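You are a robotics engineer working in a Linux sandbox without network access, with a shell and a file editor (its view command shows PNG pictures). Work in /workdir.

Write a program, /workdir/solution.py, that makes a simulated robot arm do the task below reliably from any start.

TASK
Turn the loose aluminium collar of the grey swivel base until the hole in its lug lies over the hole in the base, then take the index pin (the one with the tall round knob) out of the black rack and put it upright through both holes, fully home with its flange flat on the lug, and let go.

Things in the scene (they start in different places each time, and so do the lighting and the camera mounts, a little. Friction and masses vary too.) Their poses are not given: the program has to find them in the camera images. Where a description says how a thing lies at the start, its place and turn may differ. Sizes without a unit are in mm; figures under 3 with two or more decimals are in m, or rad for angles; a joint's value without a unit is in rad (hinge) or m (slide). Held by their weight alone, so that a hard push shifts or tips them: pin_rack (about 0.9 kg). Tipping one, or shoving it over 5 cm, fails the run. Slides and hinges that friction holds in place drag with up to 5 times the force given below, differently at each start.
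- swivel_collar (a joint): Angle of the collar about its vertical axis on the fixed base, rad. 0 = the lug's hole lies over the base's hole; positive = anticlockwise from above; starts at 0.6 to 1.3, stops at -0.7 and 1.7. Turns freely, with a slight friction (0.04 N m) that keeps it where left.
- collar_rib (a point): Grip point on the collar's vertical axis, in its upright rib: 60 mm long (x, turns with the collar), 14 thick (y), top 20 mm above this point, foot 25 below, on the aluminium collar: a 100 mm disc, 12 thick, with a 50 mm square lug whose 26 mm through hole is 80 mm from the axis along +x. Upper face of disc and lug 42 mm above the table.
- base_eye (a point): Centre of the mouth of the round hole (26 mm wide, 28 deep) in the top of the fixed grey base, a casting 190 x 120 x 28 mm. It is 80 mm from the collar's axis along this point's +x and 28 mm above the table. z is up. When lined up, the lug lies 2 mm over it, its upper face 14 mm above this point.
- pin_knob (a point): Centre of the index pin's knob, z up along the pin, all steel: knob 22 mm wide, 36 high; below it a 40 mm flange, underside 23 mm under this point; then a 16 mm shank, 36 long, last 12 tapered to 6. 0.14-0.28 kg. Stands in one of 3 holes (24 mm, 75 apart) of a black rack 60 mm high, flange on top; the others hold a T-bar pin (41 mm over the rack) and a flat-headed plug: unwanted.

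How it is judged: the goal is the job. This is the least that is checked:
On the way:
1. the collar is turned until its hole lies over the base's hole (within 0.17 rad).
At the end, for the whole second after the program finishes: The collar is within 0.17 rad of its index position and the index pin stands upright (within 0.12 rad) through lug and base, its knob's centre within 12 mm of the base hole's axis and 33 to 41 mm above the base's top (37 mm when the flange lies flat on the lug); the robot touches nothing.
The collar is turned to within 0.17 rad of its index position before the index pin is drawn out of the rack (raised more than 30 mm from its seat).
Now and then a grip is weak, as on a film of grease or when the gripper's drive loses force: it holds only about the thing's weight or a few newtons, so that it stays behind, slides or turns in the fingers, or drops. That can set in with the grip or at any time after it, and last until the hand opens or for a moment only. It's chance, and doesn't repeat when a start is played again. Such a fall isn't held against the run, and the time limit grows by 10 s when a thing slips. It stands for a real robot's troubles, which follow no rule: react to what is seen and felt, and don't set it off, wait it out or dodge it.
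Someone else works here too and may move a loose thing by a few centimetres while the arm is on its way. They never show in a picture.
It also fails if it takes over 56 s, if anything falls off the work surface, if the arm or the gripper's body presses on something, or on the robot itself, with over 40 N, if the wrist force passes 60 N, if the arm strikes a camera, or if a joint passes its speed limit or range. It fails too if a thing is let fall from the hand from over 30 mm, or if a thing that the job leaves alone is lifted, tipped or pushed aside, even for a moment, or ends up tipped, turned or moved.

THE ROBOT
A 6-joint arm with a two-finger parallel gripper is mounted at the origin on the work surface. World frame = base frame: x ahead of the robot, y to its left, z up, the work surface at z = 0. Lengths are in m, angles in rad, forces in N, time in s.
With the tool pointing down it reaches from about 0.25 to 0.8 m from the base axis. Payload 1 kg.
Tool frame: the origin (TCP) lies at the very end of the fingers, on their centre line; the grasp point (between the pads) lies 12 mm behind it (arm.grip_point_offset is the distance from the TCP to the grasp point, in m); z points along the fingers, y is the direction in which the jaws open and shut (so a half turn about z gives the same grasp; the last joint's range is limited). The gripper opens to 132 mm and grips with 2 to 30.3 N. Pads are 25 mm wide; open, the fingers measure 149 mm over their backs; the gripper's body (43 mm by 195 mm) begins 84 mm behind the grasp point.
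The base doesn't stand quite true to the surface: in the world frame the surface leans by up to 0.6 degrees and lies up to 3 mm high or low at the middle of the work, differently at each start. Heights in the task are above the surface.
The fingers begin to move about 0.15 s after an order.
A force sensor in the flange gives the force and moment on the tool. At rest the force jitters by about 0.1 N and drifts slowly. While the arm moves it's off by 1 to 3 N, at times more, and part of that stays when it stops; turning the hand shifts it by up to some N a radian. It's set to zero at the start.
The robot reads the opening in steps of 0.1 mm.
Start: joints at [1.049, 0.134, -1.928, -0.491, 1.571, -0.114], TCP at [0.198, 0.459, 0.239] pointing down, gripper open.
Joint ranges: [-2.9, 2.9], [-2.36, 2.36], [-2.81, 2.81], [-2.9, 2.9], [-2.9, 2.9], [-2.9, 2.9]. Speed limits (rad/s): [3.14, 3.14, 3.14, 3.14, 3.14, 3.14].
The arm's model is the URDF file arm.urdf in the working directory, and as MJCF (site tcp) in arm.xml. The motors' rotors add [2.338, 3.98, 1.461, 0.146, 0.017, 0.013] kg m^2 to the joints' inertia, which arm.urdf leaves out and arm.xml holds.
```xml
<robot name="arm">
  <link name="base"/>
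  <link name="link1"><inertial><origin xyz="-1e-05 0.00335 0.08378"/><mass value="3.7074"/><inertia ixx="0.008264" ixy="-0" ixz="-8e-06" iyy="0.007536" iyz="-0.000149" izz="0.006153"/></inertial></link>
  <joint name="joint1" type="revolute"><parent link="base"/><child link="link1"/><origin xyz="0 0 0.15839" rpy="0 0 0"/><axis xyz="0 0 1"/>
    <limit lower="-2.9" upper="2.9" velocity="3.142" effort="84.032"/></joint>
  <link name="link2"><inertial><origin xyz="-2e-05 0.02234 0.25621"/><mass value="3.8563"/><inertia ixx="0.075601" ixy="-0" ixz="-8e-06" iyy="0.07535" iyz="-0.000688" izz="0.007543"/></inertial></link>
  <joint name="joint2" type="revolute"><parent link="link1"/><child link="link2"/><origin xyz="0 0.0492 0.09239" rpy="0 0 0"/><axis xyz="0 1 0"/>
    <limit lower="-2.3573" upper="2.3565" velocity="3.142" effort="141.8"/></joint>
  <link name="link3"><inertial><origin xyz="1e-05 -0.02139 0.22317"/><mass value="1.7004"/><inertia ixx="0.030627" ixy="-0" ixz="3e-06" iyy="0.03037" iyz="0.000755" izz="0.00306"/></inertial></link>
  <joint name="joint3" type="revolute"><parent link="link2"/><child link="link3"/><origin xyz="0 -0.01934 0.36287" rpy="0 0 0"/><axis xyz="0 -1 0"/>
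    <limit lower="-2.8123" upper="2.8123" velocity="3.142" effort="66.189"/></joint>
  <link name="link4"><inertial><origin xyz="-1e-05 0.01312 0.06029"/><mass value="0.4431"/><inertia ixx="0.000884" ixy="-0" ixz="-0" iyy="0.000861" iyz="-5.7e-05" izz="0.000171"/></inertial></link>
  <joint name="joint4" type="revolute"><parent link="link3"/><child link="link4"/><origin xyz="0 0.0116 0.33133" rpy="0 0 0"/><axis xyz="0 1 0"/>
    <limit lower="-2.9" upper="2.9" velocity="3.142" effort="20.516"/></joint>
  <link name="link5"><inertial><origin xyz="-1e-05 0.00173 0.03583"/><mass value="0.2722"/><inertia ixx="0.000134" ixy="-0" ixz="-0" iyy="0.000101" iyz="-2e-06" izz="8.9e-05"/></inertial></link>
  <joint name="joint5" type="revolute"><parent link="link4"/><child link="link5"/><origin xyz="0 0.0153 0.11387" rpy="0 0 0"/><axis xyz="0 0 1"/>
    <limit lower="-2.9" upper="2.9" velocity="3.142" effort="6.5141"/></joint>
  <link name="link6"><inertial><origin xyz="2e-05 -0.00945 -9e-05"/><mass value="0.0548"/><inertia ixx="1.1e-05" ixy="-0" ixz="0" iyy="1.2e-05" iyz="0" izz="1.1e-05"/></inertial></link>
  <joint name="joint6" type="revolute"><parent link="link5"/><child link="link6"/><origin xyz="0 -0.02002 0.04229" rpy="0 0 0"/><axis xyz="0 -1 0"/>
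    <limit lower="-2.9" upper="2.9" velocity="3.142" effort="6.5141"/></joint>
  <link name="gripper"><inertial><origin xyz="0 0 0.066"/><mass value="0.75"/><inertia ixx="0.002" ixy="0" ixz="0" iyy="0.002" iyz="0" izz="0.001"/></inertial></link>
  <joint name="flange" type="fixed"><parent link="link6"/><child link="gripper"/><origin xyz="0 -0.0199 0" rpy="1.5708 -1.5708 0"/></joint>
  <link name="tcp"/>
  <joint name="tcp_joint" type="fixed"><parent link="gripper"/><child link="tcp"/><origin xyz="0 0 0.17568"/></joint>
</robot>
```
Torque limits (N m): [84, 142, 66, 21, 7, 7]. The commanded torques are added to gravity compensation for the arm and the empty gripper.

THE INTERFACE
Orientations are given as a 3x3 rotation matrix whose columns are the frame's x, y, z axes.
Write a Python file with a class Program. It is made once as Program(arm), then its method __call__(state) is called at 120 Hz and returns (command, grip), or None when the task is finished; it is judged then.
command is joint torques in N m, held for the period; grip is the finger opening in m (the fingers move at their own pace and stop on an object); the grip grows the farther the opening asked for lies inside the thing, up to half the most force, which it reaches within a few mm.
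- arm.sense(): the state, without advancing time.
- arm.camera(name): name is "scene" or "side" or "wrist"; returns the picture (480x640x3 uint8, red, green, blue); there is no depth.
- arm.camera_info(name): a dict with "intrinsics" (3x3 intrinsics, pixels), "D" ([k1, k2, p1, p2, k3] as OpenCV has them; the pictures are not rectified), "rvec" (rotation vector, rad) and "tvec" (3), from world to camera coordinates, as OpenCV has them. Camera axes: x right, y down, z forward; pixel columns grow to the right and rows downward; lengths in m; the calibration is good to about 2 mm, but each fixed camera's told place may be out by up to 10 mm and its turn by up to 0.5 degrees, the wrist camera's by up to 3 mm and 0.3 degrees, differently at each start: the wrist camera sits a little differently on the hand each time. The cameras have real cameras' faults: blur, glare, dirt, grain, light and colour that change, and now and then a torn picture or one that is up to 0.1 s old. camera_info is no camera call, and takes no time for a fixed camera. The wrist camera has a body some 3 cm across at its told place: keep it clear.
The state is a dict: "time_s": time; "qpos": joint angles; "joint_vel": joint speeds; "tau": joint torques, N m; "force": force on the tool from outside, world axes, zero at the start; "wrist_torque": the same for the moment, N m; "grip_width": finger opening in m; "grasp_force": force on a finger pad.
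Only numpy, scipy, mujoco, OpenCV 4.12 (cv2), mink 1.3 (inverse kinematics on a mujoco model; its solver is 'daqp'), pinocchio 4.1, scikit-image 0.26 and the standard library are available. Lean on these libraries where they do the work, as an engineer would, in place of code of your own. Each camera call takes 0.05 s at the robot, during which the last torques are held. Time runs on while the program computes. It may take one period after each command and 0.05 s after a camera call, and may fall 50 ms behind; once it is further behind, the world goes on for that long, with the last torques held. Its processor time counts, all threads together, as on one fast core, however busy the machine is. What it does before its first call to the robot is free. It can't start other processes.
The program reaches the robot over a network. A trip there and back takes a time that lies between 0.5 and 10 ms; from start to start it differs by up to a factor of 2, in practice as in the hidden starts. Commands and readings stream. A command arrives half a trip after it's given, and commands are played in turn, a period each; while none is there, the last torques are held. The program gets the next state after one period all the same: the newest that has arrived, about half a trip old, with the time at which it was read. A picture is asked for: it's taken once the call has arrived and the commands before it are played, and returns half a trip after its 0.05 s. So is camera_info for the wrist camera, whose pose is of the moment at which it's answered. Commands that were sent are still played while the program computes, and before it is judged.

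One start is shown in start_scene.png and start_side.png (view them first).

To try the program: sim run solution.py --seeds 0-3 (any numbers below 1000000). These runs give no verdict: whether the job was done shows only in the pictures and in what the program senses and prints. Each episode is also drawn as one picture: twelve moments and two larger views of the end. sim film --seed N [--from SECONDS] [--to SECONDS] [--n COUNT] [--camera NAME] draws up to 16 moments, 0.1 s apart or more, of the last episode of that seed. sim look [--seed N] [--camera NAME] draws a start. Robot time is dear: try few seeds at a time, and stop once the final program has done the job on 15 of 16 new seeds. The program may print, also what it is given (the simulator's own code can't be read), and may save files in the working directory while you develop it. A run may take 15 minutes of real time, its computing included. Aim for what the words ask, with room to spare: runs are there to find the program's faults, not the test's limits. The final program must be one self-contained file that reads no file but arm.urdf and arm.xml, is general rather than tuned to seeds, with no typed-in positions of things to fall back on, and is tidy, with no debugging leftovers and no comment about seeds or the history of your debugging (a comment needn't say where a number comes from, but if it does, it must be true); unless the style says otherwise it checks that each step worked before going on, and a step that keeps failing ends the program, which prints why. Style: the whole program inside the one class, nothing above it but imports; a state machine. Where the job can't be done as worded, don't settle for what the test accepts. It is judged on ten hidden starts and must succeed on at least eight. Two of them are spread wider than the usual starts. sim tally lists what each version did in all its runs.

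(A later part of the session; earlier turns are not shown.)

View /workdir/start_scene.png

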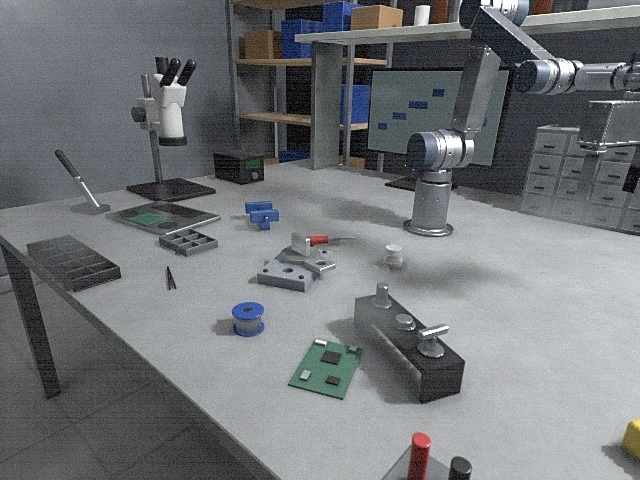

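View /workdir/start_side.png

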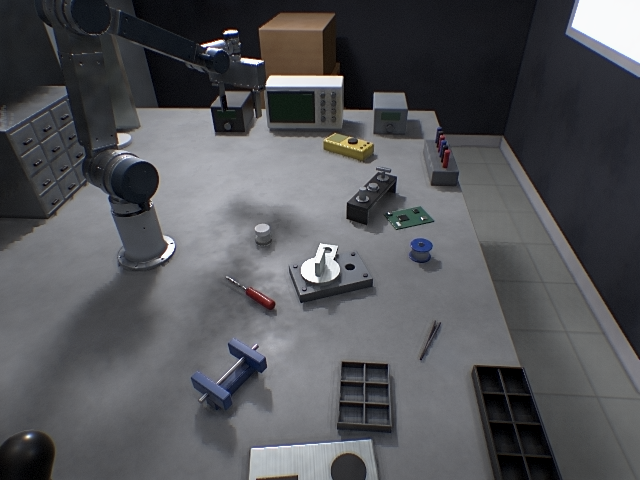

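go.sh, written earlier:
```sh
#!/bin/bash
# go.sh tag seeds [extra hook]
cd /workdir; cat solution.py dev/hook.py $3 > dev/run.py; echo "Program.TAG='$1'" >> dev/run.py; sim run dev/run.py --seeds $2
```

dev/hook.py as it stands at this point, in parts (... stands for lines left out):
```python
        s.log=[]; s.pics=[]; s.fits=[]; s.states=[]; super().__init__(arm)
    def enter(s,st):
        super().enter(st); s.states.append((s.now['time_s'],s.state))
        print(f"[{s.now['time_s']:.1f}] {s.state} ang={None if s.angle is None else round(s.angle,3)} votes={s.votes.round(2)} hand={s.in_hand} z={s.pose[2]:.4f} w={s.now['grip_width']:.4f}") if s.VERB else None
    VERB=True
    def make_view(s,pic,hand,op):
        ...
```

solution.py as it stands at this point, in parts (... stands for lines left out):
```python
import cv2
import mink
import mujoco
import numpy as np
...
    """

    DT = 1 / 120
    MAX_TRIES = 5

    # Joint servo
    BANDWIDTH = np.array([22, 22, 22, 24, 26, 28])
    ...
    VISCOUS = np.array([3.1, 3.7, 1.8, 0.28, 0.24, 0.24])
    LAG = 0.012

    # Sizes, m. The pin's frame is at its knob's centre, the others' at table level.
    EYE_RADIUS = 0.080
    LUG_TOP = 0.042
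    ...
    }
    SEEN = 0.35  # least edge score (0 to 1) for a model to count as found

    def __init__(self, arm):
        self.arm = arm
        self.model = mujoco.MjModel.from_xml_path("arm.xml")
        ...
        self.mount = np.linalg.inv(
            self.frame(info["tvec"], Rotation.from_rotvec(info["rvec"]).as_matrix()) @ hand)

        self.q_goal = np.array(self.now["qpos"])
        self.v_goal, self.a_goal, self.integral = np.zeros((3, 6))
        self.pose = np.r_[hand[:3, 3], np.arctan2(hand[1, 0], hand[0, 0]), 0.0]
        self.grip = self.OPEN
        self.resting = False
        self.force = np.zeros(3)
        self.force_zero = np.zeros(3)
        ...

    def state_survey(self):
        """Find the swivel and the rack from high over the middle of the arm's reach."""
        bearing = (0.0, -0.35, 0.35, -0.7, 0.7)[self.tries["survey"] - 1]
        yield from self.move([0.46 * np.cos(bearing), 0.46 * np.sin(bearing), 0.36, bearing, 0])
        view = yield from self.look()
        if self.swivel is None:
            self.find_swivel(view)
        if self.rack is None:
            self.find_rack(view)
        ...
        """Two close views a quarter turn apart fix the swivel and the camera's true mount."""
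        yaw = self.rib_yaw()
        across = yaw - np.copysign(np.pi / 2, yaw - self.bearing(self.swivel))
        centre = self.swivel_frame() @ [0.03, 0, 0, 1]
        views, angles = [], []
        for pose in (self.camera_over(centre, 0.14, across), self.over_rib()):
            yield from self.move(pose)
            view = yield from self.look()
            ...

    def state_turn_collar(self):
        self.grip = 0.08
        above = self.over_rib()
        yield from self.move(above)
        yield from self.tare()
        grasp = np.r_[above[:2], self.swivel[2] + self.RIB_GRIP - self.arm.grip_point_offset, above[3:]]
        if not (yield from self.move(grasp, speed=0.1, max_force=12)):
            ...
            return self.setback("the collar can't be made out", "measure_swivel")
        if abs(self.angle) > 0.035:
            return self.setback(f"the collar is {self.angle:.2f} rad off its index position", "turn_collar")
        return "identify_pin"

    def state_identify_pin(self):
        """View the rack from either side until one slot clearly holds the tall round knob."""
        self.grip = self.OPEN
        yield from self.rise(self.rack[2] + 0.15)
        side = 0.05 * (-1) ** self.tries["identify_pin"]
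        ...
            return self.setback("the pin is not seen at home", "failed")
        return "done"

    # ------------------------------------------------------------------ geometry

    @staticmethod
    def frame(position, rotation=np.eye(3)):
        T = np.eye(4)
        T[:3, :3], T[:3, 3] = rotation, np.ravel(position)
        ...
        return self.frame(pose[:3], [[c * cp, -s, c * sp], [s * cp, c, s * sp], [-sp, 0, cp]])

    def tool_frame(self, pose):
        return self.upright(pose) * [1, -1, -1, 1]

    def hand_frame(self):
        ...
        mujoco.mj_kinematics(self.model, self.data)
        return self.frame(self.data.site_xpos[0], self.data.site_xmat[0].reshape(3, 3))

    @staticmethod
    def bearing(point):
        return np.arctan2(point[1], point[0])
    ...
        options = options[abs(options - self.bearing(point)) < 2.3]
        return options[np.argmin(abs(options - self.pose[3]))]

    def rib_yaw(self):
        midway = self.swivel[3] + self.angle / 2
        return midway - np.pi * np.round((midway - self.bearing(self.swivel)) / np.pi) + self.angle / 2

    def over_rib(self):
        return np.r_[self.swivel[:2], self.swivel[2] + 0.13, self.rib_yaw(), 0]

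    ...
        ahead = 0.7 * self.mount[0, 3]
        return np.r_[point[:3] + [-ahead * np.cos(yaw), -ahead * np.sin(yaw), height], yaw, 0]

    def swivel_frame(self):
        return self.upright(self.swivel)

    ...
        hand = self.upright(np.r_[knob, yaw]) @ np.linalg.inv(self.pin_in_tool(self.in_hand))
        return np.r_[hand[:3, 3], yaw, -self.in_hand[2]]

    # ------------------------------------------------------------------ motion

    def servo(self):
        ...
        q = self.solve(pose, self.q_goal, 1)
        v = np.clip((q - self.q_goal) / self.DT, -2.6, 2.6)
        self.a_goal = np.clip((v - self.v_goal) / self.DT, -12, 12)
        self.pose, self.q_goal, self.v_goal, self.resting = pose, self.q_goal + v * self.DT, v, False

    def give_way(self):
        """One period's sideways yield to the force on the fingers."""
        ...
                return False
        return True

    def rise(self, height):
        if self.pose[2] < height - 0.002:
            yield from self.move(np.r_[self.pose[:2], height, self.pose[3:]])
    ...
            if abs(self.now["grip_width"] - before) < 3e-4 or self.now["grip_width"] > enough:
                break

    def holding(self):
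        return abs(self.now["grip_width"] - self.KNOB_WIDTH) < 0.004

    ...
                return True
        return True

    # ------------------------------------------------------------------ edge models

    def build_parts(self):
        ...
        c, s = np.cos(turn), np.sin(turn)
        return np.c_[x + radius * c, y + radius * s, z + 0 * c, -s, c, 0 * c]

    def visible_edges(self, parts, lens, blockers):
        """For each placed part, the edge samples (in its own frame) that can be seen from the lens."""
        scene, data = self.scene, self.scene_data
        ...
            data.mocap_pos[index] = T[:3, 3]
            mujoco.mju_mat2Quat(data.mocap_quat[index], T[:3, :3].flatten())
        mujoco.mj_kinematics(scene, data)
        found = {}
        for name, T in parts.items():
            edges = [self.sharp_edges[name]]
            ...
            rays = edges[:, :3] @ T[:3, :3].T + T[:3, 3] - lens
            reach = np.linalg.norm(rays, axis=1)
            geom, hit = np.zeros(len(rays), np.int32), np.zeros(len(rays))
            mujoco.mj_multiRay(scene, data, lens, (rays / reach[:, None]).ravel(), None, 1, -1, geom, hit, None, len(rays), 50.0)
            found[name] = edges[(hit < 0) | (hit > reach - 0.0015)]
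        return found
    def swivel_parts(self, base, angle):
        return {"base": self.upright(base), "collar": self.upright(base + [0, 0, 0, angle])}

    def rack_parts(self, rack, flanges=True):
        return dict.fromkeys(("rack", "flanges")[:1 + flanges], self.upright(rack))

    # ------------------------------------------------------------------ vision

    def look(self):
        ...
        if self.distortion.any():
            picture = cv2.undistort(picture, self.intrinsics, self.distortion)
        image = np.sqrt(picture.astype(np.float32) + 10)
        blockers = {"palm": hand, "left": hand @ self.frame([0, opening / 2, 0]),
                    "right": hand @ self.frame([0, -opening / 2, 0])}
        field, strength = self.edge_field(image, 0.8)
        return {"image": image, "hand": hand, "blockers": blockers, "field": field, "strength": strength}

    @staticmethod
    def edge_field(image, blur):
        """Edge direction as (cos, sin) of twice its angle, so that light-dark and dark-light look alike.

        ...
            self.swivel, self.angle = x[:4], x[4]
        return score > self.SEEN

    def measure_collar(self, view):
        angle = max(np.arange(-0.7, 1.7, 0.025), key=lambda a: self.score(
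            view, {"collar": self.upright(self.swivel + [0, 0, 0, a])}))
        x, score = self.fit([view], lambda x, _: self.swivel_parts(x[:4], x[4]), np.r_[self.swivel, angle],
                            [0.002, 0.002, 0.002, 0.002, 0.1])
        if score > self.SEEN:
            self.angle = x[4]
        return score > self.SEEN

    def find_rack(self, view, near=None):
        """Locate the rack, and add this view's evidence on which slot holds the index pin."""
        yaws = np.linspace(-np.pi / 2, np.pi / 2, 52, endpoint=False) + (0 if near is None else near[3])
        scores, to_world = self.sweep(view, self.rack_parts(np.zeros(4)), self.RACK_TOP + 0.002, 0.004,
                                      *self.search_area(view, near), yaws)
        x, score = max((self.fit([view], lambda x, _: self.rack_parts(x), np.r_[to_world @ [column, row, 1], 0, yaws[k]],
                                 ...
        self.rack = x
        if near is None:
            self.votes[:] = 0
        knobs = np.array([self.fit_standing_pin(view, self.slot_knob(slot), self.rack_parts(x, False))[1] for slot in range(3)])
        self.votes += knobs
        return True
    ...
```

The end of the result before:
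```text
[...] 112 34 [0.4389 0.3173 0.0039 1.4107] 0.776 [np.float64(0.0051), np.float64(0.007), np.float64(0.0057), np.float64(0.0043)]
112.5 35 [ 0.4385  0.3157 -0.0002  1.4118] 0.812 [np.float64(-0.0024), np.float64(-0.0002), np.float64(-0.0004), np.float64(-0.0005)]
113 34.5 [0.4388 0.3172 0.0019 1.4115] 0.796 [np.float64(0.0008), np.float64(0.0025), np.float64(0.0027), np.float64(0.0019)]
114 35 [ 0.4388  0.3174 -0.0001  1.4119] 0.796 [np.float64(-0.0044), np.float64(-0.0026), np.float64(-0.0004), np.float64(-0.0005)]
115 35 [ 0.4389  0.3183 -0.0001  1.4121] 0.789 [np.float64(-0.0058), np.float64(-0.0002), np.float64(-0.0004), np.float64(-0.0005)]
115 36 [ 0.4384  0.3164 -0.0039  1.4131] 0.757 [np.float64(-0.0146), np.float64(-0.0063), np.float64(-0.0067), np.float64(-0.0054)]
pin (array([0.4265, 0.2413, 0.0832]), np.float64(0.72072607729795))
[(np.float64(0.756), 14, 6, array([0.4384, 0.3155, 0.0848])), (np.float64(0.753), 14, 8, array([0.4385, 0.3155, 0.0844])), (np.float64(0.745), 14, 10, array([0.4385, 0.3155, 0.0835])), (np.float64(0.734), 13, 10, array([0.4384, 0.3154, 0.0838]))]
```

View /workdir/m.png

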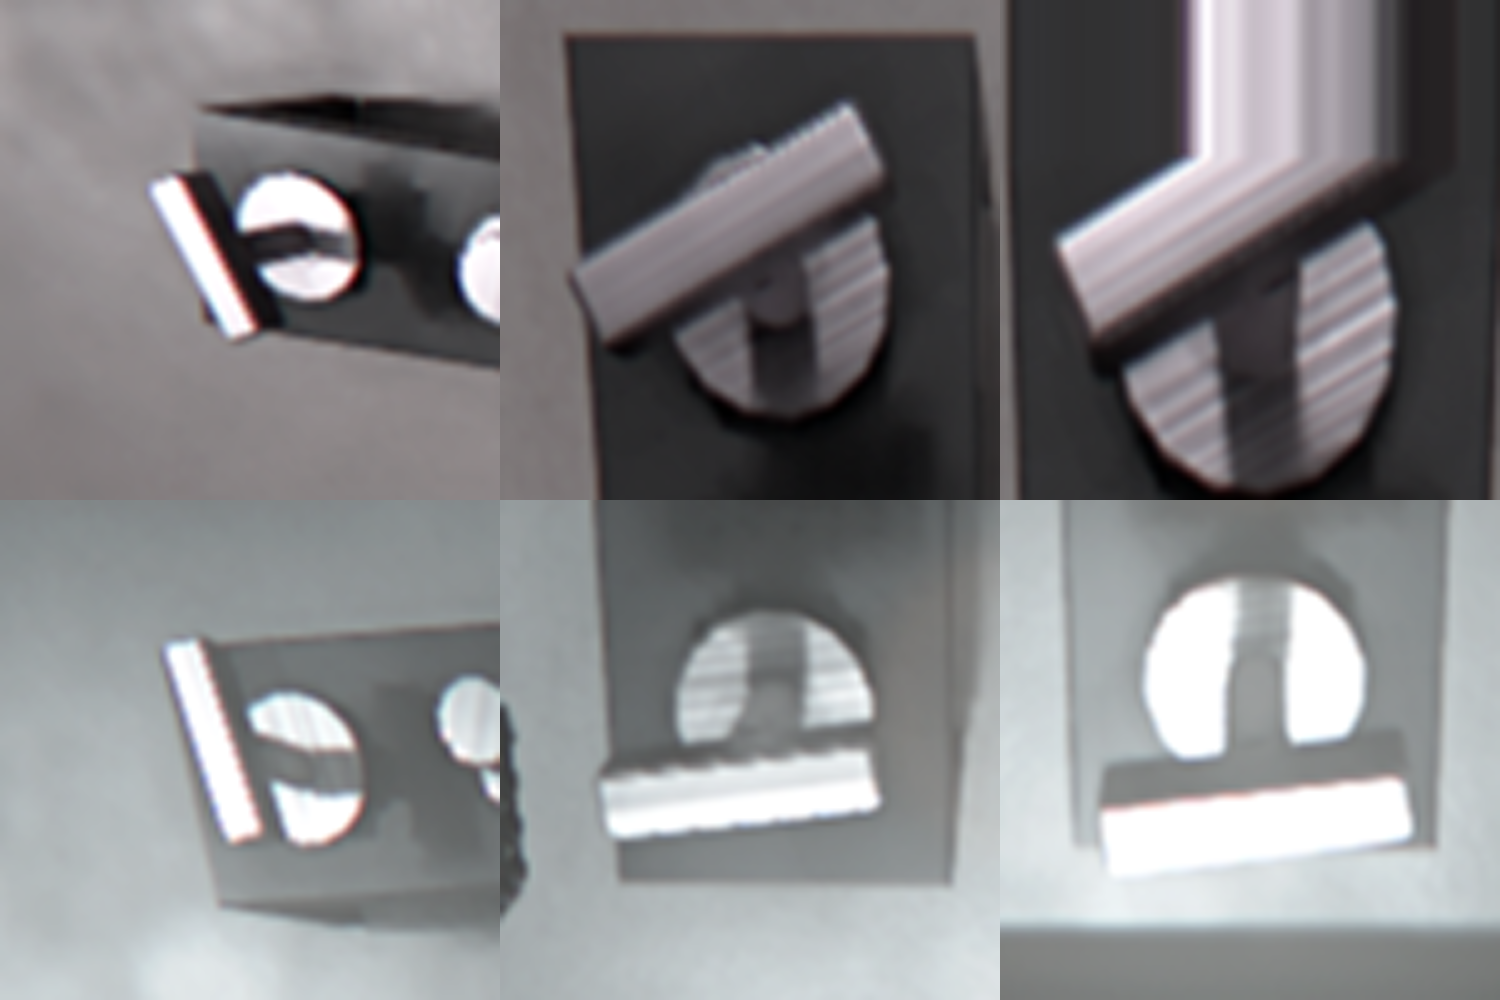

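```bash
cd /workdir; cat > dev/edit1.py <<'E'
s=open('solution.py').read()
def between(a,b,new):
    global s
    i=s.index(a); j=s.index(b,i) if b else len(s); s=s[:i]+new+s[j:]
def rep(a,b):
    global s
    assert s.count(a)==1,(a,s.count(a)); s=s.replace(a,b)
rep('import cv2\n','from itertools import permutations, product\n\nimport cv2\n')
between('    # Sizes, m.','    def __init__','''    # Sizes, m. A pin's frame is at its knob's centre, the swivel's and the rack's at table level.
    EYE_RADIUS = 0.080
    LUG_TOP = 0.042
    RIB_GRIP = 0.067
    RIB_WIDTH = 0.014
    RACK_TOP = 0.060
    RACK_SLOTS = (-0.075, 0.0, 0.075)
    KNOB_WIDTH = 0.022
    FLANGE_DROP = 0.023
    CARRY_HEIGHT = 0.185  # of the knob: the pin's tip then clears the other pins by 25 mm
    LYING_HEIGHT = 0.015  # of the knob, when the pin lies on the rims of knob and flange
    LYING_PITCH = -1.81
    PIN_MASS = 0.2
    OPEN = 0.130

    # Part models, mm: ("box", x0, x1, y0, y1, z0, z1), ("round", x, y, z0, z1, r0, r1)
    # and ("ring", x, y, z, r), which is an edge without a solid.
    FLANGE = ("round", 0, 0, -23, -18, 20, 20)
    PARTS = {
        "base": [("box", -70, 120, -60, 60, 0, 28), ("ring", 80, 0, 28, 13),
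                 ("ring", -56, -46, 31, 6), ("ring", -56, 46, 31, 6),
                 ("ring", 106, -46, 31, 6), ("ring", 106, 46, 31, 6)],
        "collar": [("round", 0, 0, 30, 42, 50, 50), ("box", 55, 105, -25, 25, 30, 42),
                   ("ring", 80, 0, 42, 13), ("box", -30, 30, -7, 7, 42, 87)],
        "empty_eye": [("ring", 80, 0, 42, 13)],
        "rack": [("box", -112.5, 112.5, -35, 35, 50, 60), ("box", -112.5, -104.5, -35, 35, 0, 50),
                 ("box", 104.5, 112.5, -35, 35, 0, 50)],
        "flanges": [("ring", -75, 0, 65, 20), ("ring", 0, 0, 65, 20), ("ring", 75, 0, 65, 20)],
        "rack_load": [("box", -100, 100, -25, 25, 60, 101)],
        "pin": [FLANGE, ("round", 0, 0, -18, 18, 11, 11),
                ("round", 0, 0, -47, -23, 8, 8), ("round", 0, 0, -59, -47, 3, 8)],
        "plug": [FLANGE, ("round", 0, 0, -18, -9, 14, 14)],
        "t_bar": [FLANGE, ("round", 0, 0, -18, 6, 6, 6), ("box", -25, 25, -6, 6, 6, 18)],
        "palm": [("box", -24, 24, -100, 100, -170, -93), ("round", 0, 0, -245, -170, 45, 45)],
        "camera": [("box", -18, 18, -18, 18, -35, 18)],
        "left": [("box", -14, 14, -1, 9, -95, 0)],
        "right": [("box", -14, 14, -9, 1, -95, 0)],
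    }
    SEEN = 0.35  # least edge score (0 to 1) for a model to count as found
    GLIMPSED = 0.2  # the same where touch or an earlier view already says that it is there

''')
between('        self.grip = self.OPEN\n        self.resting','    def enter','''        self.rate = np.zeros(5)
        self.grip = self.OPEN
        self.resting = False
        self.force, self.force_zero = np.zeros((2, 3))

        self.overview = None  # a picture of the bench before anything was touched
        self.swivel = None  # x, y, z, yaw of the base
        self.angle = None  # of the collar on the base
        self.rack = None  # x, y, z, yaw
        self.votes = np.zeros((3, 3))  # evidence by slot of the rack for pin, plug and T-bar
        self.slot = None  # the one that holds, or held, the index pin
        self.in_hand = None  # x, height and pitch of the pin relative to the TCP, while it is held
        self.lost_at = None  # where the hand was when it lost the pin
        self.fallen = None  # x, y, z, yaw, pitch of the pin while it lies about

        self.tries = {}
        self.trouble = ""
        self.enter("survey")

    # ------------------------------------------------------------------ state machine

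    def __call__(self, state):
        self.now = state
        self.force += 0.3 * (state["force"] - self.force)
        if self.in_hand is not None and state["grip_width"] < 0.5 * self.KNOB_WIDTH:
            self.in_hand, self.lost_at = None, self.pose.copy()
            self.enter(self.setback("the pin slipped out of the fingers", "find_pin"))
        while self.state not in ("done", "failed"):
            try:
                next(self.step)
                return self.servo(), self.grip
            except StopIteration as end:
                self.enter(end.value)
        print("Done: the pin is home." if self.state == "done" else f"Giving up: {self.trouble}.")
        return None

''')
rep('''        if self.swivel is None:
            self.find_swivel(view)''','''        self.overview = self.overview or view
        if self.swivel is None:
            self.find_swivel(view)''')
rep('''        centre = self.swivel_frame() @''','''        centre = self.upright(self.swivel) @''')
rep('''        above = self.over_rib()
''','''        above = self.over_rib()
        yield from self.rise(above[2])
''')
rep('''        views, angles = [], []
''','''        views, angles = [], []
''')
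between('''        return "identify_pin"

    def state_identify_pin''','    # ------------------------------------------------------------------ geometry','''        return "identify_pin" if self.fallen is None else "measure_fallen_pin"

    def state_identify_pin(self):
        """View the rack from either side until one slot clearly holds the tall round knob."""
        self.grip = self.OPEN
        yield from self.rise(self.rack[2] + 0.13)
        spot = self.upright(self.rack) @ [0, 0.07 * (-1) ** self.tries["identify_pin"], 0, 1]
        yield from self.move(self.camera_over(spot, 0.16, self.jaw_yaw(self.rack[3], spot)))
        view = yield from self.look()
        if not self.find_rack(view, near=self.rack):
            self.rack = None
            return self.setback("the rack is not where it was seen", "survey")
        self.slot, lead = self.elect_slot()
        if lead < 0.3:
            return self.setback("the index pin can't be told from the others", "identify_pin")
        return "grasp_pin"

    def state_grasp_pin(self):
        """Close in on the knob, looking again at each stop in case the rack has been moved."""
        self.grip = 0.1
        knob = self.slot_knob(self.slot)
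        yaw = self.jaw_yaw(self.rack[3], knob)
        depth = self.arm.grip_point_offset - 0.001
        yield from self.rise(knob[2] + 0.04)
        yield from self.move(np.r_[knob + [0, 0, 0.04], yaw, 0])
        view = yield from self.look()
        if not self.find_rack(view, near=self.rack) or self.elect_slot()[0] != self.slot:
            return self.setback("the rack looks different from close by", "identify_pin")
        seen, score = self.fit_standing_pin(view, self.slot_knob(self.slot), self.rack_parts(self.rack))
        if score < self.SEEN:
            self.lost_at = self.pose.copy()
            return self.setback("the pin is not seen in its slot", "find_pin")
        if np.linalg.norm((seen - knob)[:2]) > 0.01:
            return self.setback("the rack has been moved", "grasp_pin")
        yield from self.tare()
        if not (yield from self.move(np.r_[seen - [0, 0, depth], yaw, 0], speed=0.1, max_force=8)):
            return self.setback("the way down to the knob is blocked", "identify_pin")
        knob, score = self.fit_standing_pin((yield from self.look()), seen, self.rack_parts(self.rack))
        if score < self.SEEN or np.linalg.norm((seen - knob)[:2]) > 0.004:
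            return self.setback("the pin is not between the fingers", "grasp_pin")
        if not (yield from self.close_on_knob(np.r_[knob, yaw, 0])):
            return self.setback("the fingers did not close on the knob", "identify_pin")
        return "draw_pin"

    def state_draw_pin(self):
        """Raise the pin within its hole and see that it follows the hand."""
        yield from self.move(self.pose + [0, 0, 0.025, 0, 0], speed=0.1, comply=True)
        if self.check_slip((yield from self.look())):
            return self.setback("the pin slides in the fingers", "put_back")
        return "carry_pin"

    def state_put_back(self):
        """Stand the pin in its slot again, for a fresh grip or to have the hand free."""
        knob = self.slot_knob(self.slot)
        if np.linalg.norm(self.held_pin(self.hand_frame())[:2, 3] - knob[:2]) > 0.01:
            yield from self.carry_over(knob, self.seating_yaw(knob, self.jaw_yaw(self.rack[3], knob)))
        if not (yield from self.seat(knob)):
            return self.setback("the pin does not go back into the rack", "put_back")
        yield from self.let_go()
        return "grasp_pin" if abs(self.angle) < 0.05 else "turn_collar"

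    def state_carry_pin(self):
        home = self.home()
        yaw = self.seating_yaw(home, self.swivel[3] if abs(self.in_hand[2]) < 0.3 else self.pose[3])
        yield from self.carry_over(home, yaw)
        return "insert_pin"

    def state_insert_pin(self):
        yield from self.move(self.pose_for_pin(self.home() + [0, 0, 0.075], self.pose[3]))
        view = yield from self.look()
        if self.check_slip(view):
            self.setback("the pin has shifted in the fingers", None)
        if abs(self.pose[4]) < 0.3 and self.measure_collar(view) and abs(self.angle) > 0.09:
            return self.setback("the collar has been turned away", "put_back")
        if not (yield from self.seat(self.home())):
            return self.setback("the pin does not go into the holes", "insert_pin")
        yield from self.let_go()
        return "inspect"

    def state_inspect(self):
        """See that the pin stands at home, from up to three sides."""
        yaw = self.jaw_yaw(self.swivel[3], self.swivel)
        for turn, back in ((0, 0), (0.7, 0.04), (-0.7, -0.03)):
            yield from self.move(np.r_[self.home() + [-back * np.cos(yaw), -back * np.sin(yaw), 0.065], yaw + turn, 0])
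            if self.pin_is_home((yield from self.look())):
                return "done"
        self.lost_at = self.pose.copy()
        return self.setback("the pin is not seen at home", "find_pin")

    def state_find_pin(self):
        """Look for a lost pin: at home, back in the rack, or lying about."""
        yield from self.halt()
        self.grip, self.fallen = self.OPEN, None
        yield from self.rise(self.swivel[2] + 0.14)
        spot = np.r_[self.lost_at[:2], self.swivel[2]]
        yaw = self.bearing(spot) + np.clip(self.pose[3] - self.bearing(spot), -1.2, 1.2)
        for height, turn in ((0.18, 0), (0.22, 1.2), (0.32, -1.2), (0.32, 0)):
            yield from self.move(self.camera_over(spot, height, yaw + turn))
            view = yield from self.look()
            if self.pin_is_home(view, self.SEEN):
                return "inspect"
            if self.pin_is_in_rack(view):
                return "grasp_pin"
            if self.find_fallen_pin(view, spot, 0.004 if height > 0.3 else 0.0025):
                return "measure_fallen_pin"
        return self.setback("the pin can't be found", "failed")

    def state_measure_fallen_pin(self):
        """Fix the lying pin's pose from two close views, and choose how to take it."""
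        self.grip = self.OPEN
        yield from self.rise(self.swivel[2] + 0.13)
        yaw, views = self.jaw_yaw(self.fallen[3], self.fallen), []
        for side in (-0.04, 0.04):
            spot = np.r_[self.fallen[:2] + side * np.array([-np.sin(yaw), np.cos(yaw)]), self.swivel[2]]
            yield from self.move(self.camera_over(spot, 0.13, yaw))
            views.append((yield from self.look()))
            if not self.find_fallen_pin(views[-1], self.fallen, 0.002, cells=96):
                return self.setback("the fallen pin is not where it was seen", "find_pin")
        self.fallen, score = self.fit_fallen_pin(views, self.fallen)
        if score < self.SEEN:
            return self.setback("the fallen pin is still rolling", "measure_fallen_pin")
        if not self.can_take_aslant(self.fallen):
            return "shift_fallen_pin"
        if self.measure_collar(views[-1]) and abs(self.angle) > 0.06:
            return self.setback("the collar has been knocked round", "turn_collar")
        return "take_fallen_pin"

    def state_shift_fallen_pin(self):
        """Take the pin from above and lay it in a free place where the hand can come at it aslant."""
        place = self.free_place()
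        grasps = [self.fallen_grasp(self.fallen, pitch, flip) for flip in (False, True) for pitch in (0, 0.35, -0.35)]
        grasps = [g for g in grasps if self.reachable(g) and self.clearance(g, 0.034) > 0]
        if place is None or not grasps:
            return self.setback("the fallen pin lies where the hand can't get at it", "failed")
        grasp = max(grasps, key=lambda g: min(self.clearance(g, 0.05), 0.005) - 0.01 * abs(g[4])
                    - 0.001 * abs(g[3] - self.pose[3]))
        if not (yield from self.pick_up(grasp)):
            return self.setback("the fingers did not close on the knob", "measure_fallen_pin")
        yaw = self.jaw_yaw(place[3], place) if self.in_hand[2] < 0 else self.unwound(place[3] + np.pi, place)
        yaw = self.unwound(place[3] + np.pi * (self.in_hand[2] > 0), place)
        laid = self.pose_for_pin(place[:3], yaw, np.copysign(place[4], self.in_hand[2]))
        yield from self.rise(self.swivel[2] + 0.15)
        yield from self.move(np.r_[laid[:2], self.pose[2], laid[3:]])
        yield from self.move(laid + [0, 0, 0.07, 0, 0])
        yield from self.touch_down(laid)
        yield from self.let_go(0.05)
        self.fallen, self.lost_at = place, self.pose.copy()
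        return "measure_fallen_pin"

    def state_take_fallen_pin(self):
        """Grip the knob aslant, so that leaning the hand as far the other way stands the pin up."""
        if not (yield from self.pick_up(self.fallen_grasp(self.fallen, 0.48 * self.fallen[4]))):
            return self.setback("the fingers did not close on the knob", "measure_fallen_pin")
        yield from self.move(self.pose + [0, 0, 0.02, 0, 0], speed=0.1)
        self.check_slip((yield from self.look()))
        return "carry_pin"

    # ------------------------------------------------------------------ steps shared by the states

    def close_on_knob(self, pin):
        opening = self.grip
        yield from self.tare()
        yield from self.jaws(0.0, comply=True)
        if abs(self.now["grip_width"] - self.KNOB_WIDTH) > 0.004:
            yield from self.jaws(opening)
            return False
        held = np.linalg.inv(self.hand_frame() @ self.FLIP) @ self.upright(pin)
        self.in_hand, self.fallen = np.array([held[0, 3], held[2, 3], np.arctan2(held[0, 2], held[2, 2])]), None
        return True

    def pick_up(self, grasp):
        self.grip = next((w for w in (0.06, 0.05, 0.042) if self.clearance(grasp, w) > 0.003), 0.034)
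        yield from self.move(np.r_[grasp[:2], self.swivel[2] + 0.14, grasp[3:]])
        yield from self.move(grasp + [0, 0, 0.04, 0, 0])
        yield from self.tare()
        if not (yield from self.move(grasp, speed=0.04, max_force=6)):
            yield from self.move(self.pose + [0, 0, 0.002, 0, 0])
        return self.pose[2] < grasp[2] + 0.01 and (yield from self.close_on_knob(self.fallen))

    def carry_over(self, knob, yaw):
        above = self.pose_for_pin(np.r_[knob[:2], self.rack[2] + self.CARRY_HEIGHT], yaw)
        yield from self.rise(above[2])
        yield from self.move(above)

    def touch_down(self, pose):
        """Go down until something is felt, at most a little past the pose. True if that is near the pose."""
        yield from self.tare()
        if (yield from self.move(pose + [0, 0, 0.007, 0, 0], speed=0.06, max_force=7, comply=True)):
            yield from self.move(self.pose - [0, 0, 0.014, 0, 0], speed=0.015, max_force=4.5, comply=True)
        return self.pose[2] < pose[2] + 0.007

    def seat(self, knob):
        """Lower the held pin into the hole under the point where its knob belongs."""
        seated = self.pose_for_pin(knob, self.pose[3])
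        yield from self.move(np.r_[seated[:2], min(seated[2] + 0.05, max(self.pose[2], seated[2])), seated[3:]])
        if (yield from self.touch_down(seated)):
            return True
        view = yield from self.look()
        self.check_slip(view)
        return self.held_pin(view["hand"])[2, 3] < knob[2] + 0.007

    def let_go(self, opening=0.08):
        self.in_hand = None
        yield from self.jaws(opening, enough=0.045)
        yield from self.rise(max(self.swivel[2] + 0.13, self.pose[2] + 0.04))

''')
rep('''        return self.upright(pose) * [1, -1, -1, 1]''','''        return self.upright(pose) @ self.FLIP''')
rep('''    MAX_TRIES = 5
''','''    MAX_TRIES = 6
    FLIP = np.diag([1.0, -1, -1, 1])  # between an upright frame and the tool's, which points down
''')
rep("        yaw = self.jaw_yaw(place[3], place) if self.in_hand[2] < 0 else self.unwound(place[3] + np.pi, place)\n","")
rep('''(0.0, -0.35, 0.35, -0.7, 0.7)''','''(0.0, -0.35, 0.35, -0.7, 0.7, 0.0)''')
between('    def rib_yaw','    def over_rib','''    def unwound(self, yaw, point):
        """The same yaw, within half a turn of the arm's bearing at the point."""
        return yaw - 2 * np.pi * np.round((yaw - self.bearing(point)) / (2 * np.pi))

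    def rib_yaw(self):
        midway = self.swivel[3] + self.angle / 2
        return midway - np.pi * np.round((midway - self.bearing(self.swivel)) / np.pi) + self.angle / 2

''')
between('    def swivel_frame','    # ------------------------------------------------------------------ motion','''    def home(self):
        """Where the knob belongs: over the middle of the way through the lug's hole and the base's."""
        frame = self.upright(self.swivel + [0, 0, 0, self.angle / 2])
        return (frame @ [self.EYE_RADIUS, 0, self.LUG_TOP + self.FLANGE_DROP, 1])[:3]

    def slot_knob(self, slot):
        return (self.upright(self.rack) @ [self.RACK_SLOTS[slot], 0, self.RACK_TOP + self.FLANGE_DROP, 1])[:3]

    def held_pin(self, hand, in_hand=None):
        x, height, pitch = self.in_hand if in_hand is None else in_hand
        return hand @ self.FLIP @ self.upright([x, 0, height, 0, pitch])

    def pose_for_pin(self, knob, yaw, pitch=0.0):
        """The hand pose that holds the pin at the given pitch, its knob at the given point."""
        turn = [yaw, pitch - self.in_hand[2]]
        return np.r_[knob - self.held_pin(self.tool_frame(np.r_[0, 0, 0, turn]))[:3, 3], turn]

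    # ------------------------------------------------------------------ planning

    def reachable(self, pose):
        """Can the joints reach the pose, with the elbow bent and the forearm well above the bench?"""
        level = np.r_[pose[:2], 0.2, self.bearing(pose), 0]
        q = self.joint_path(level, pose, self.solve(level, np.r_[self.bearing(pose), self.q_level[1:5], 0], 6))[-1]
        self.data.qpos[:] = q
        mujoco.mj_kinematics(self.model, self.data)
        return (np.linalg.norm(self.data.site_xpos[0] - pose[:3]) < 0.001 and abs(q).max() < 2.7
                and q[2] < -0.4 and self.data.body("link4").xpos[2] > 0.14)

    def clearance(self, pose, opening, pin=None):
        """The gap from the hand, and a pin if given, to the swivel and the rack."""
        moving = self.hand_parts(self.tool_frame(pose), opening)
        moving["camera"] = self.tool_frame(pose) @ self.mount
        if pin is not None:
            moving["pin"] = self.upright(pin)
        fixed = {**self.fixtures(), "rack_load": self.upright(self.rack)}
        self.place_parts({**moving, **fixed})
        ours, theirs = ([g for g in range(self.scene.ngeom) if self.scene.body(self.scene.geom_bodyid[g]).name in parts]
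                        for parts in (moving, fixed))
        return min(mujoco.mj_geomDistance(self.scene, self.scene_data, a, b, 0.05, None) for a, b in product(ours, theirs))

    def seating_yaw(self, knob, wanted):
        """The hand yaw nearest the wanted one that has room to seat the held pin."""
        def cost(yaw):
            pose = self.pose_for_pin(knob, yaw)
            return abs(yaw - wanted) - 100 * min(self.clearance(pose, 0.06), 0.02) + 10 * (not self.reachable(pose))
        wanted = self.jaw_yaw(wanted, knob) if abs(self.in_hand[2]) < 0.3 else self.unwound(wanted, knob)
        if abs(self.in_hand[2]) < 0.3:
            return wanted
        return min(self.bearing(knob) + np.arange(-2.4, 2.5, 0.3), key=cost)

    def fallen_grasp(self, pin, pitch, flip=False):
        """A hand pose on a lying pin's knob that keeps the finger tips off the flange and the ground."""
        centre = self.upright(pin) @ [0, 0, 0.004, 1]
        pose = np.r_[centre[:3], self.unwound(pin[3] + np.pi * flip, pin), pitch]
        pose[:3] += self.tool_frame(pose)[:3, 2] * self.arm.grip_point_offset
        pose[2] = max(pose[2], pin[2] - self.LYING_HEIGHT + 0.003 + 0.0125 * abs(np.sin(pitch)))
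        return pose

    def bare_margin(self, pin):
        """How far the bench was bare, in the overview, around a pin's place and the hand's way to it."""
        view = self.overview
        matrix = self.projection(view)
        if "bare" not in view:
            busy = np.pad(view["strength"][1:-1, 1:-1] > 1.5, 1, constant_values=True)
            busy = cv2.morphologyEx(busy.astype(np.uint8), cv2.MORPH_CLOSE, np.ones((15, 15)))
            busy[int(self.project(matrix, view["hand"][None, :3, 3])[0, 1]):] = 1
            view["bare"] = cv2.distanceTransform(1 - busy, cv2.DIST_L2, 3)
        line = pin[:3] + np.outer([-0.07, -0.035, 0, 0.03], [np.cos(pin[3]), np.sin(pin[3]), 0])
        u, v = np.clip(self.project(matrix, line), 0, [639, 479]).astype(int).T
        return view["bare"][v, u].min() * (view["hand"] @ self.mount)[2, 3] / self.intrinsics[1, 1]

    def can_take_aslant(self, pin):
        grasp = self.fallen_grasp(pin, 0.48 * pin[4])
        on_table = pin[2] < self.swivel[2] + self.LYING_HEIGHT + 0.02
        return ((self.bare_margin(pin) > 0.02 or not on_table)
                and self.clearance(grasp, 0.05) > 0.008 and self.reachable(grasp))

    def free_place(self):
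        """A pose for the pin on bare bench, close by, from which it can be taken aslant."""
        height = (self.swivel[2] + self.rack[2]) / 2 + self.LYING_HEIGHT
        places = [np.array([r * np.cos(b), r * np.sin(b), height, b + turn, self.LYING_PITCH])
                  for r in np.arange(0.36, 0.66, 0.025) for b in np.arange(-0.7, 0.7, 0.05) for turn in (-1.75, 1.75)]
        places.sort(key=lambda p: 0.05 * np.linalg.norm((p - self.fallen)[:2]) - min(self.bare_margin(p), 0.06))
        for place in places[:150]:
            if (self.clearance(self.fallen_grasp(place, 0.48 * place[4]), 0.06, place) > 0.025
                    and self.clearance(self.fallen_grasp(place, 0), 0.06) > 0.015 and self.can_take_aslant(place)):
                return place
        return None

''')
rep('''        self.q_goal = np.array(self.now["qpos"])
''','''        self.q_level = np.array(self.now["qpos"])
        self.q_goal = self.q_level.copy()
''')
rep('''        self.pose, self.q_goal, self.v_goal, self.resting = pose, self.q_goal + v * self.DT, v, False
''','''        self.rate, self.pose = pose - self.pose, pose
        self.q_goal, self.v_goal, self.resting = self.q_goal + v * self.DT, v, False
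''')
rep('''    def rise(self, height):''','''    def halt(self):
        rate = self.rate
        for share in np.linspace(1, 0, 24):
            self.track(self.pose + share * rate)
            yield

    def rise(self, height):''')
between('    def holding','    # ------------------------------------------------------------------ edge models','')
between('    def visible_edges','        found = {}','''    def place_parts(self, parts):
        scene, data = self.scene, self.scene_data
        data.mocap_pos[:] = [0, 0, -10]
        for name, T in parts.items():
            index = scene.body(name).mocapid[0]
            data.mocap_pos[index] = T[:3, 3]
            mujoco.mju_mat2Quat(data.mocap_quat[index], T[:3, :3].flatten())
        mujoco.mj_kinematics(scene, data)

    def visible_edges(self, parts, lens, blockers):
        """For each placed part, the edge samples (in its own frame) that can be seen from the lens."""
        self.place_parts({**blockers, **parts})
''')
rep("mujoco.mj_multiRay(scene, data, lens, (rays / reach[:, None]).ravel(), None, 1, -1, geom, hit, None, len(rays), 50.0)",
"mujoco.mj_multiRay(self.scene, self.scene_data, lens, (rays / reach[:, None]).ravel(),\n                               None, 1, -1, geom, hit, None, len(rays), 50.0)")
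between('    def rack_parts','    # ------------------------------------------------------------------ vision','''    def rack_parts(self, rack):
        return dict.fromkeys(("rack", "flanges"), self.upright(rack))

    def fixtures(self):
        return {**self.swivel_parts(self.swivel, self.angle), **self.rack_parts(self.rack)}

    def hand_parts(self, hand, opening):
        return {"palm": hand, "left": hand @ self.frame([0, opening / 2, 0]),
                "right": hand @ self.frame([0, -opening / 2, 0])}

''')
between('        blockers = {"palm"','    @staticmethod\n    def edge_field','''        field, strength = self.edge_field(image, 0.8)
        return {"image": image, "hand": hand, "blockers": self.hand_parts(hand, opening),
                "field": field, "strength": strength}

''')
between('    def measure_collar','    def find_rack','''    def measure_collar(self, view):
        held = {} if self.in_hand is None else {"pin": self.held_pin(view["hand"])}
        if not self.in_sight(view, self.home()):
            return False
        angle = max(np.arange(-0.7, 1.7, 0.025), key=lambda a: self.score(
            view, {"collar": self.upright(self.swivel + [0, 0, 0, a])}, held))
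        x, score = self.fit([view], lambda x, _: self.swivel_parts(x[:4], x[4]), np.r_[self.swivel, angle],
                            [0.002, 0.002, 0.002, 0.002, 0.1], held)
        if score > self.SEEN:
            self.angle = x[4]
        return score > self.SEEN

''')
between('        knobs = np.array([self.fit_standing_pin',None,'''        for slot in range(3):
            self.votes[slot] += self.slot_scores(view, slot)
        return True

    def in_sight(self, view, point):
        u, v = self.project(self.projection(view), point[None])[0]
        return 25 < u < 615 and 25 < v < 360

    def slot_scores(self, view, slot):
        """How well the index pin, the plug and the T-bar each match what stands in a slot."""
        knob = self.slot_knob(slot)
        if not self.in_sight(view, knob):
            return np.zeros(3)
        turn = max(np.arange(0, np.pi, 0.15), key=lambda a: self.score(view, {"t_bar": self.upright(np.r_[knob, a])}))
        return np.array([self.fit([view], lambda x, _: {kind: self.upright(x)}, np.r_[knob, turn],
                                  [0.003, 0.003, 0.0005, 0.1], self.rack_parts(self.rack), reaches=(4, 2.5))[1]
                         for kind in ("pin", "plug", "t_bar")])

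    def elect_slot(self):
        """The slot that holds the index pin in the best-supported order of the three, and its lead."""
        support = np.array([max(self.votes[order, (0, 1, 2)].sum() for order in permutations(range(3)) if order[0] == slot)
                            for slot in range(3)])
        return support.argmax(), np.diff(np.sort(support))[-1]

    def fit_standing_pin(self, view, knob, others):
        return self.fit([view], lambda x, _: {"pin": self.upright(x)}, knob, [0.005, 0.005, 0.0005], others)

    def pin_is_home(self, view, least=GLIMPSED):
        swivel = self.swivel_parts(self.swivel, self.angle)
        knob, score = self.fit_standing_pin(view, self.home(), swivel)
        return (score > max(least, self.score(view, {"empty_eye": swivel["collar"]}))
                and np.linalg.norm(knob - self.home()) < 0.008)

    def pin_is_in_rack(self, view):
        if not self.in_sight(view, self.slot_knob(self.slot)):
            return False
        self.find_rack(view, near=self.rack)
        return self.slot_scores(view, self.slot)[0] > 0.45

    def check_slip(self, view):
        """Update how the pin lies in the hand. True if it has slid or swung, or the grip has gone slack."""
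        def place(x, _=0):
            return {"pin": self.held_pin(view["hand"], x)}
        pitch = self.in_hand[2]
        # Seen from above, an upright pin's height and its place along the pads look alike; the latter stays.
        spread = [0.0003 + 0.003 * abs(np.sin(pitch)), 0.003, 0.01 + 0.1 * abs(np.sin(pitch))]
        kept, kept_score = self.fit([view], place, self.in_hand, spread, reaches=(4, 2.5))
        hanging = np.arctan2(view["hand"][2, 0], -view["hand"][2, 2])
        shifts = [np.array([self.in_hand[0] - slide * np.sin(p), self.in_hand[1] - slide * np.cos(p), p])
                  for slide in np.arange(-0.006, 0.03, 0.002)
                  for p in np.linspace(pitch, hanging, 1 + int(abs(hanging - pitch) / 0.12))]
        moved, score = self.fit([view], place, max(shifts, key=lambda x: self.score(view, place(x))), spread, reaches=(4, 2.5))
        before = self.in_hand
        if score > max(kept_score + 0.1, self.SEEN):
            self.in_hand = moved
        elif kept_score > self.SEEN:
            self.in_hand = kept
        change = abs(self.in_hand - before)
        return change[:2].max() > 0.004 or change[2] > 0.15 or self.now["grasp_force"] < 8

    def fit_fallen_pin(self, views, pin):
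        return self.fit(views, lambda x, _: {"pin": self.upright(x)}, pin,
                        [0.005, 0.005, 0.002 * len(views), 0.15, 0.08 * len(views)], self.fixtures())

    def find_fallen_pin(self, view, around, cell, cells=200):
        """Search for a lying pin, on the bench or on the fixtures, that was not there in the overview."""
        yaws, found = np.linspace(-np.pi, np.pi, 48, endpoint=False), []
        for lift, pitch in ((0, self.LYING_PITCH), (0.013, -1.13), (0.035, self.LYING_PITCH), (0.06, self.LYING_PITCH)):
            z = self.swivel[2] + self.LYING_HEIGHT + lift
            scores, to_world = self.sweep(view, {"pin": self.upright([0, 0, z, 0, pitch])}, z, 0.03, around, cells, cell, yaws)
            for k, row, column in self.peaks(scores, 4 if cells > 100 else 2):
                pin, score = self.fit_fallen_pin([view], np.r_[to_world @ [column, row, 1], z, yaws[k], pitch])
                parts = {"pin": self.upright(pin)}
                if len(self.outline(view, parts, self.fixtures())["pin"][0]) > 50:
                    found.append((score - 0.5 * max(self.score(self.overview, parts), 0), pin))
        score, pin = max(found, key=lambda f: f[0], default=(0, None))
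        if score > self.SEEN:
            self.fallen = pin
        return score > self.SEEN
''')
open('solution.py','w').write(s)
E
python3 dev/edit1.py; sed -i 's/votes={s.votes.round(2)}/slot={s.elect_slot()} fallen={s.fallen}/; s/,.votes.,s.votes)$/)/' dev/hook.py
cat > dev/drop.py <<'E'
Hooked=Program
class Program(Hooked):
    """dev only: lets go once during the carry, to exercise the recovery"""
    dropped=None; FR=None
    def __call__(s,st):
        r=super().__call__(st)
        if r is None: return r
        if s.state=='carry_pin' and s.dropped is None and s.tries['carry_pin']==1:
            if s.FR is None: s.FR=np.random.default_rng(int(s.swivel[0]*1e6)).uniform(*s.RANGE)
            a,b=s.slot_knob(s.slot)[:2],s.home()[:2]
            if np.linalg.norm(s.pose[:2]-a)>s.FR*np.linalg.norm(b-a): s.dropped=st['time_s']; print('DROP at',s.pose,s.FR)
        if s.dropped and st['time_s']<s.dropped+.12: return r[0],.026
        return r
Program.RANGE=(.35,.75)
E
dev/go.sh r2 4-5 dev/drop.py
```

```text
seed 4: ran (36.13 s, 2.88 s of it while the program computed)
  peaks (forces smoothed over 0.04 s; joint_speed as a share of its limit): {'wrist_N': 9.02, 'joint_speed': 0.65}
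  printed:
    [0.0] survey ang=None slot=(np.int64(0), np.float64(0.0)) fallen=None hand=None z=0.2376 w=0.1318
    [2.0] measure_swivel ang=1.064 slot=(np.int64(1), np.float64(0.5362156090261585)) fallen=None hand=None z=0.3600 w=0.1300
    [5.2] turn_collar ang=1.067 slot=(np.int64(1), np.float64(0.5362156090261585)) fallen=None hand=None z=0.1272 w=0.1300
    [8.8] check_collar ang=1.067 slot=(np.int64(1), np.float64(0.5362156090261585)) fallen=None hand=None z=0.0556 w=0.0140
    [9.8] identify_pin ang=0.012 slot=(np.int64(1), np.float64(0.5362156090261585)) fallen=None hand=None z=0.1301 w=0.1300
    [12.3] grasp_pin ang=0.012 slot=(np.int64(1), np.float64(0.9542945422297979)) fallen=None hand=None z=0.1602 w=0.1300
    [14.9] draw_pin ang=0.012 slot=(np.int64(1), np.float64(1.2432008133257764)) fallen=None hand=[-0.0002  0.0096  0.    ] z=0.0730 w=0.0216
    [15.3] carry_pin ang=0.012 slot=(np.int64(1), np.float64(1.2432008133257764)) fallen=None hand=[-0.0003  0.0093  0.0004] z=0.0980 w=0.0216
    DROP at [ 0.5806 -0.0772  0.1763 -0.7171 -0.0003] 0.7375338125417366
    17.6 s, carry_pin: the pin slipped out of the fingers
    [17.6] find_pin ang=0.012 slot=(np.int64(1), np.float64(1.2432008133257764)) fallen=None hand=None z=0.1763 w=0.0110
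    [18.4] measure_fallen_pin ang=0.012 slot=(np.int64(1), np.float64(1.2432008133257764)) fallen=[ 0.6398 -0.3843  0.0756  0.0073 -1.7543] hand=None z=0.1801 w=0.0908
    19.7 s, measure_fallen_pin: the fallen pin is not where it was seen
    [19.7] find_pin ang=0.012 slot=(np.int64(1), np.float64(1.2432008133257764)) fallen=[ 0.6398 -0.3843  0.0756  0.0073 -1.7543] hand=None z=0.1301 w=0.1300
    [22.8] measure_fallen_pin ang=0.012 slot=(np.int64(1), np.float64(1.2432008133257764)) fallen=[ 0.5934 -0.216   0.0284 -0.3671 -1.3985] hand=None z=0.2201 w=0.1300
    24.6 s, measure_fallen_pin: the fallen pin is not where it was seen
    [24.6] find_pin ang=0.012 slot=(np.int64(1), np.float64(1.2432008133257764)) fallen=[ 0.5934 -0.216   0.0284 -0.3671 -1.3985] hand=None z=0.1301 w=0.1300
    [25.8] measure_fallen_pin ang=0.012 slot=(np.int64(1), np.float64(1.2432008133257764)) fallen=[ 0.6397 -0.3852  0.0753 -0.0054 -1.7599] hand=None z=0.1801 w=0.1300
    27.2 s, measure_fallen_pin: the fallen pin is not where it was seen
    [27.2] find_pin ang=0.012 slot=(np.int64(1), np.float64(1.2432008133257764)) fallen=[ 0.6397 -0.3852  0.0753 -0.0054 -1.7599] hand=None z=0.1301 w=0.1300
    34.6 s, find_pin: the pin can't be found
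    [34.6] failed ang=0.012 slot=(np.int64(1), np.float64(1.2432008133257764)) fallen=None hand=None z=0.3201 w=0.1300
    Giving up: the pin can't be found.
    t=34.6 mount [ 0.0673 -0.0022 -0.1568] sw [ 0.5153 -0.1853  0.0001 -0.3324] ang 0.011676643638201539 rack [0.5499 0.2994 0.0007 1.3415]
    file r2_112.2197
seed 5: ran (46.11 s, 3.61 s of it while the program computed)
  peaks (forces smoothed over 0.04 s; joint_speed as a share of its limit): {'wrist_N': 6.99, 'joint_speed': 0.65}
  printed:
    [0.0] survey ang=None slot=(np.int64(0), np.float64(0.0)) fallen=None hand=None z=0.2376 w=0.1318
    [2.0] measure_swivel ang=0.787 slot=(np.int64(0), np.float64(0.5549875857101854)) fallen=None hand=None z=0.3600 w=0.1300
    [5.2] turn_collar ang=0.792 slot=(np.int64(0), np.float64(0.5549875857101854)) fallen=None hand=None z=0.1263 w=0.1300
    [8.3] check_collar ang=0.792 slot=(np.int64(0), np.float64(0.5549875857101854)) fallen=None hand=None z=0.0522 w=0.0140
    [9.3] identify_pin ang=0.0 slot=(np.int64(0), np.float64(0.5549875857101854)) fallen=None hand=None z=0.1267 w=0.1300
    [11.7] grasp_pin ang=0.0 slot=(np.int64(0), np.float64(1.0176163073419549)) fallen=None hand=None z=0.1608 w=0.1300
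    [14.4] draw_pin ang=0.0 slot=(np.int64(0), np.float64(1.2214234042163055)) fallen=None hand=[0.0003 0.01   0.0005] z=0.0729 w=0.0216
    [14.8] carry_pin ang=0.0 slot=(np.int64(0), np.float64(1.2214234042163055)) fallen=None hand=[0.0003 0.0089 0.0017] z=0.0979 w=0.0216
    DROP at [ 0.5974  0.0206  0.1767 -0.6576 -0.0012] 0.6747640308658727
    17.0 s, carry_pin: the pin slipped out of the fingers
    [17.0] find_pin ang=0.0 slot=(np.int64(0), np.float64(1.2214234042163055)) fallen=None hand=None z=0.1767 w=0.0110
    [17.8] inspect ang=0.0 slot=(np.int64(0), np.float64(1.2214234042163055)) fallen=None hand=None z=0.1767 w=0.0968
    20.9 s, inspect: the pin is not seen at home
    [20.9] find_pin ang=0.0 slot=(np.int64(0), np.float64(1.2214234042163055)) fallen=None hand=None z=0.1267 w=0.1300
    [23.5] measure_fallen_pin ang=0.0 slot=(np.int64(0), np.float64(1.2214234042163055)) fallen=[ 0.802  -0.1623  0.0116  0.0824 -1.8174] hand=None z=0.2167 w=0.1300
    24.7 s, measure_fallen_pin: the fallen pin is not where it was seen
    [24.7] find_pin ang=0.0 slot=(np.int64(0), np.float64(1.2214234042163055)) fallen=[ 0.802  -0.1623  0.0116  0.0824 -1.8174] hand=None z=0.1267 w=0.1300
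    [26.1] measure_fallen_pin ang=0.0 slot=(np.int64(0), np.float64(1.2214234042163055)) fallen=[ 0.802  -0.1626  0.0115  0.0896 -1.8153] hand=None z=0.1767 w=0.1300
    28.1 s, measure_fallen_pin: the fallen pin is not where it was seen
    [28.1] find_pin ang=0.0 slot=(np.int64(0), np.float64(1.2214234042163055)) fallen=[ 0.8017 -0.1624  0.011   0.1001 -1.7885] hand=None z=0.1267 w=0.1300
    [31.0] measure_fallen_pin ang=0.0 slot=(np.int64(0), np.float64(1.2214234042163055)) fallen=[ 0.802  -0.1619  0.0115  0.0767 -1.8208] hand=None z=0.2167 w=0.1300
    32.5 s, measure_fallen_pin: the fallen pin is not where it was seen
    [32.5] find_pin ang=0.0 slot=(np.int64(0), np.float64(1.2214234042163055)) fallen=[ 0.802  -0.1619  0.0115  0.0767 -1.8208] hand=None z=0.1267 w=0.1300
    [39.9] measure_fallen_pin ang=0.0 slot=(np.int64(0), np.float64(1.1993023911597813)) fallen=[ 0.6439 -0.3612  0.0468 -3.1273 -1.7877] hand=None z=0.3167 w=0.1300
    41.7 s, measure_fallen_pin: the fallen pin is not where it was seen
    [41.7] find_pin ang=0.0 slot=(np.int64(0), np.float64(1.1993023911597813)) fallen=[ 0.6439 -0.3612  0.0468 -3.1273 -1.7877] hand=None z=0.1267 w=0.1300
    [43.4] measure_fallen_pin ang=0.0 slot=(np.int64(0), np.float64(1.1993023911597813)) fallen=[ 0.802  -0.1624  0.0113  0.0843 -1.8197] hand=None z=0.1767 w=0.1300
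    44.7 s, measure_fallen_pin: the fallen pin is not where it was seen
    [44.7] failed ang=0.0 slot=(np.int64(0), np.float64(1.1993023911597813)) fallen=[ 0.802  -0.1624  0.0113  0.0843 -1.8197] hand=None z=0.1267 w=0.1300
    Giving up: the fallen pin is not where it was seen.
    t=44.7 mount [ 0.0655 -0.0032 -0.1568] sw [ 0.5906 -0.0775 -0.0033 -0.1731] ang 0.0003506306226903362 rack [0.4552 0.3312 0.0009 1.4612]
    file r2_65.0797
seed 4 drawn, picture: /workdir/pics/film_8_4.png
seed 5 drawn, picture: /workdir/pics/film_8_5.png
2 run
```

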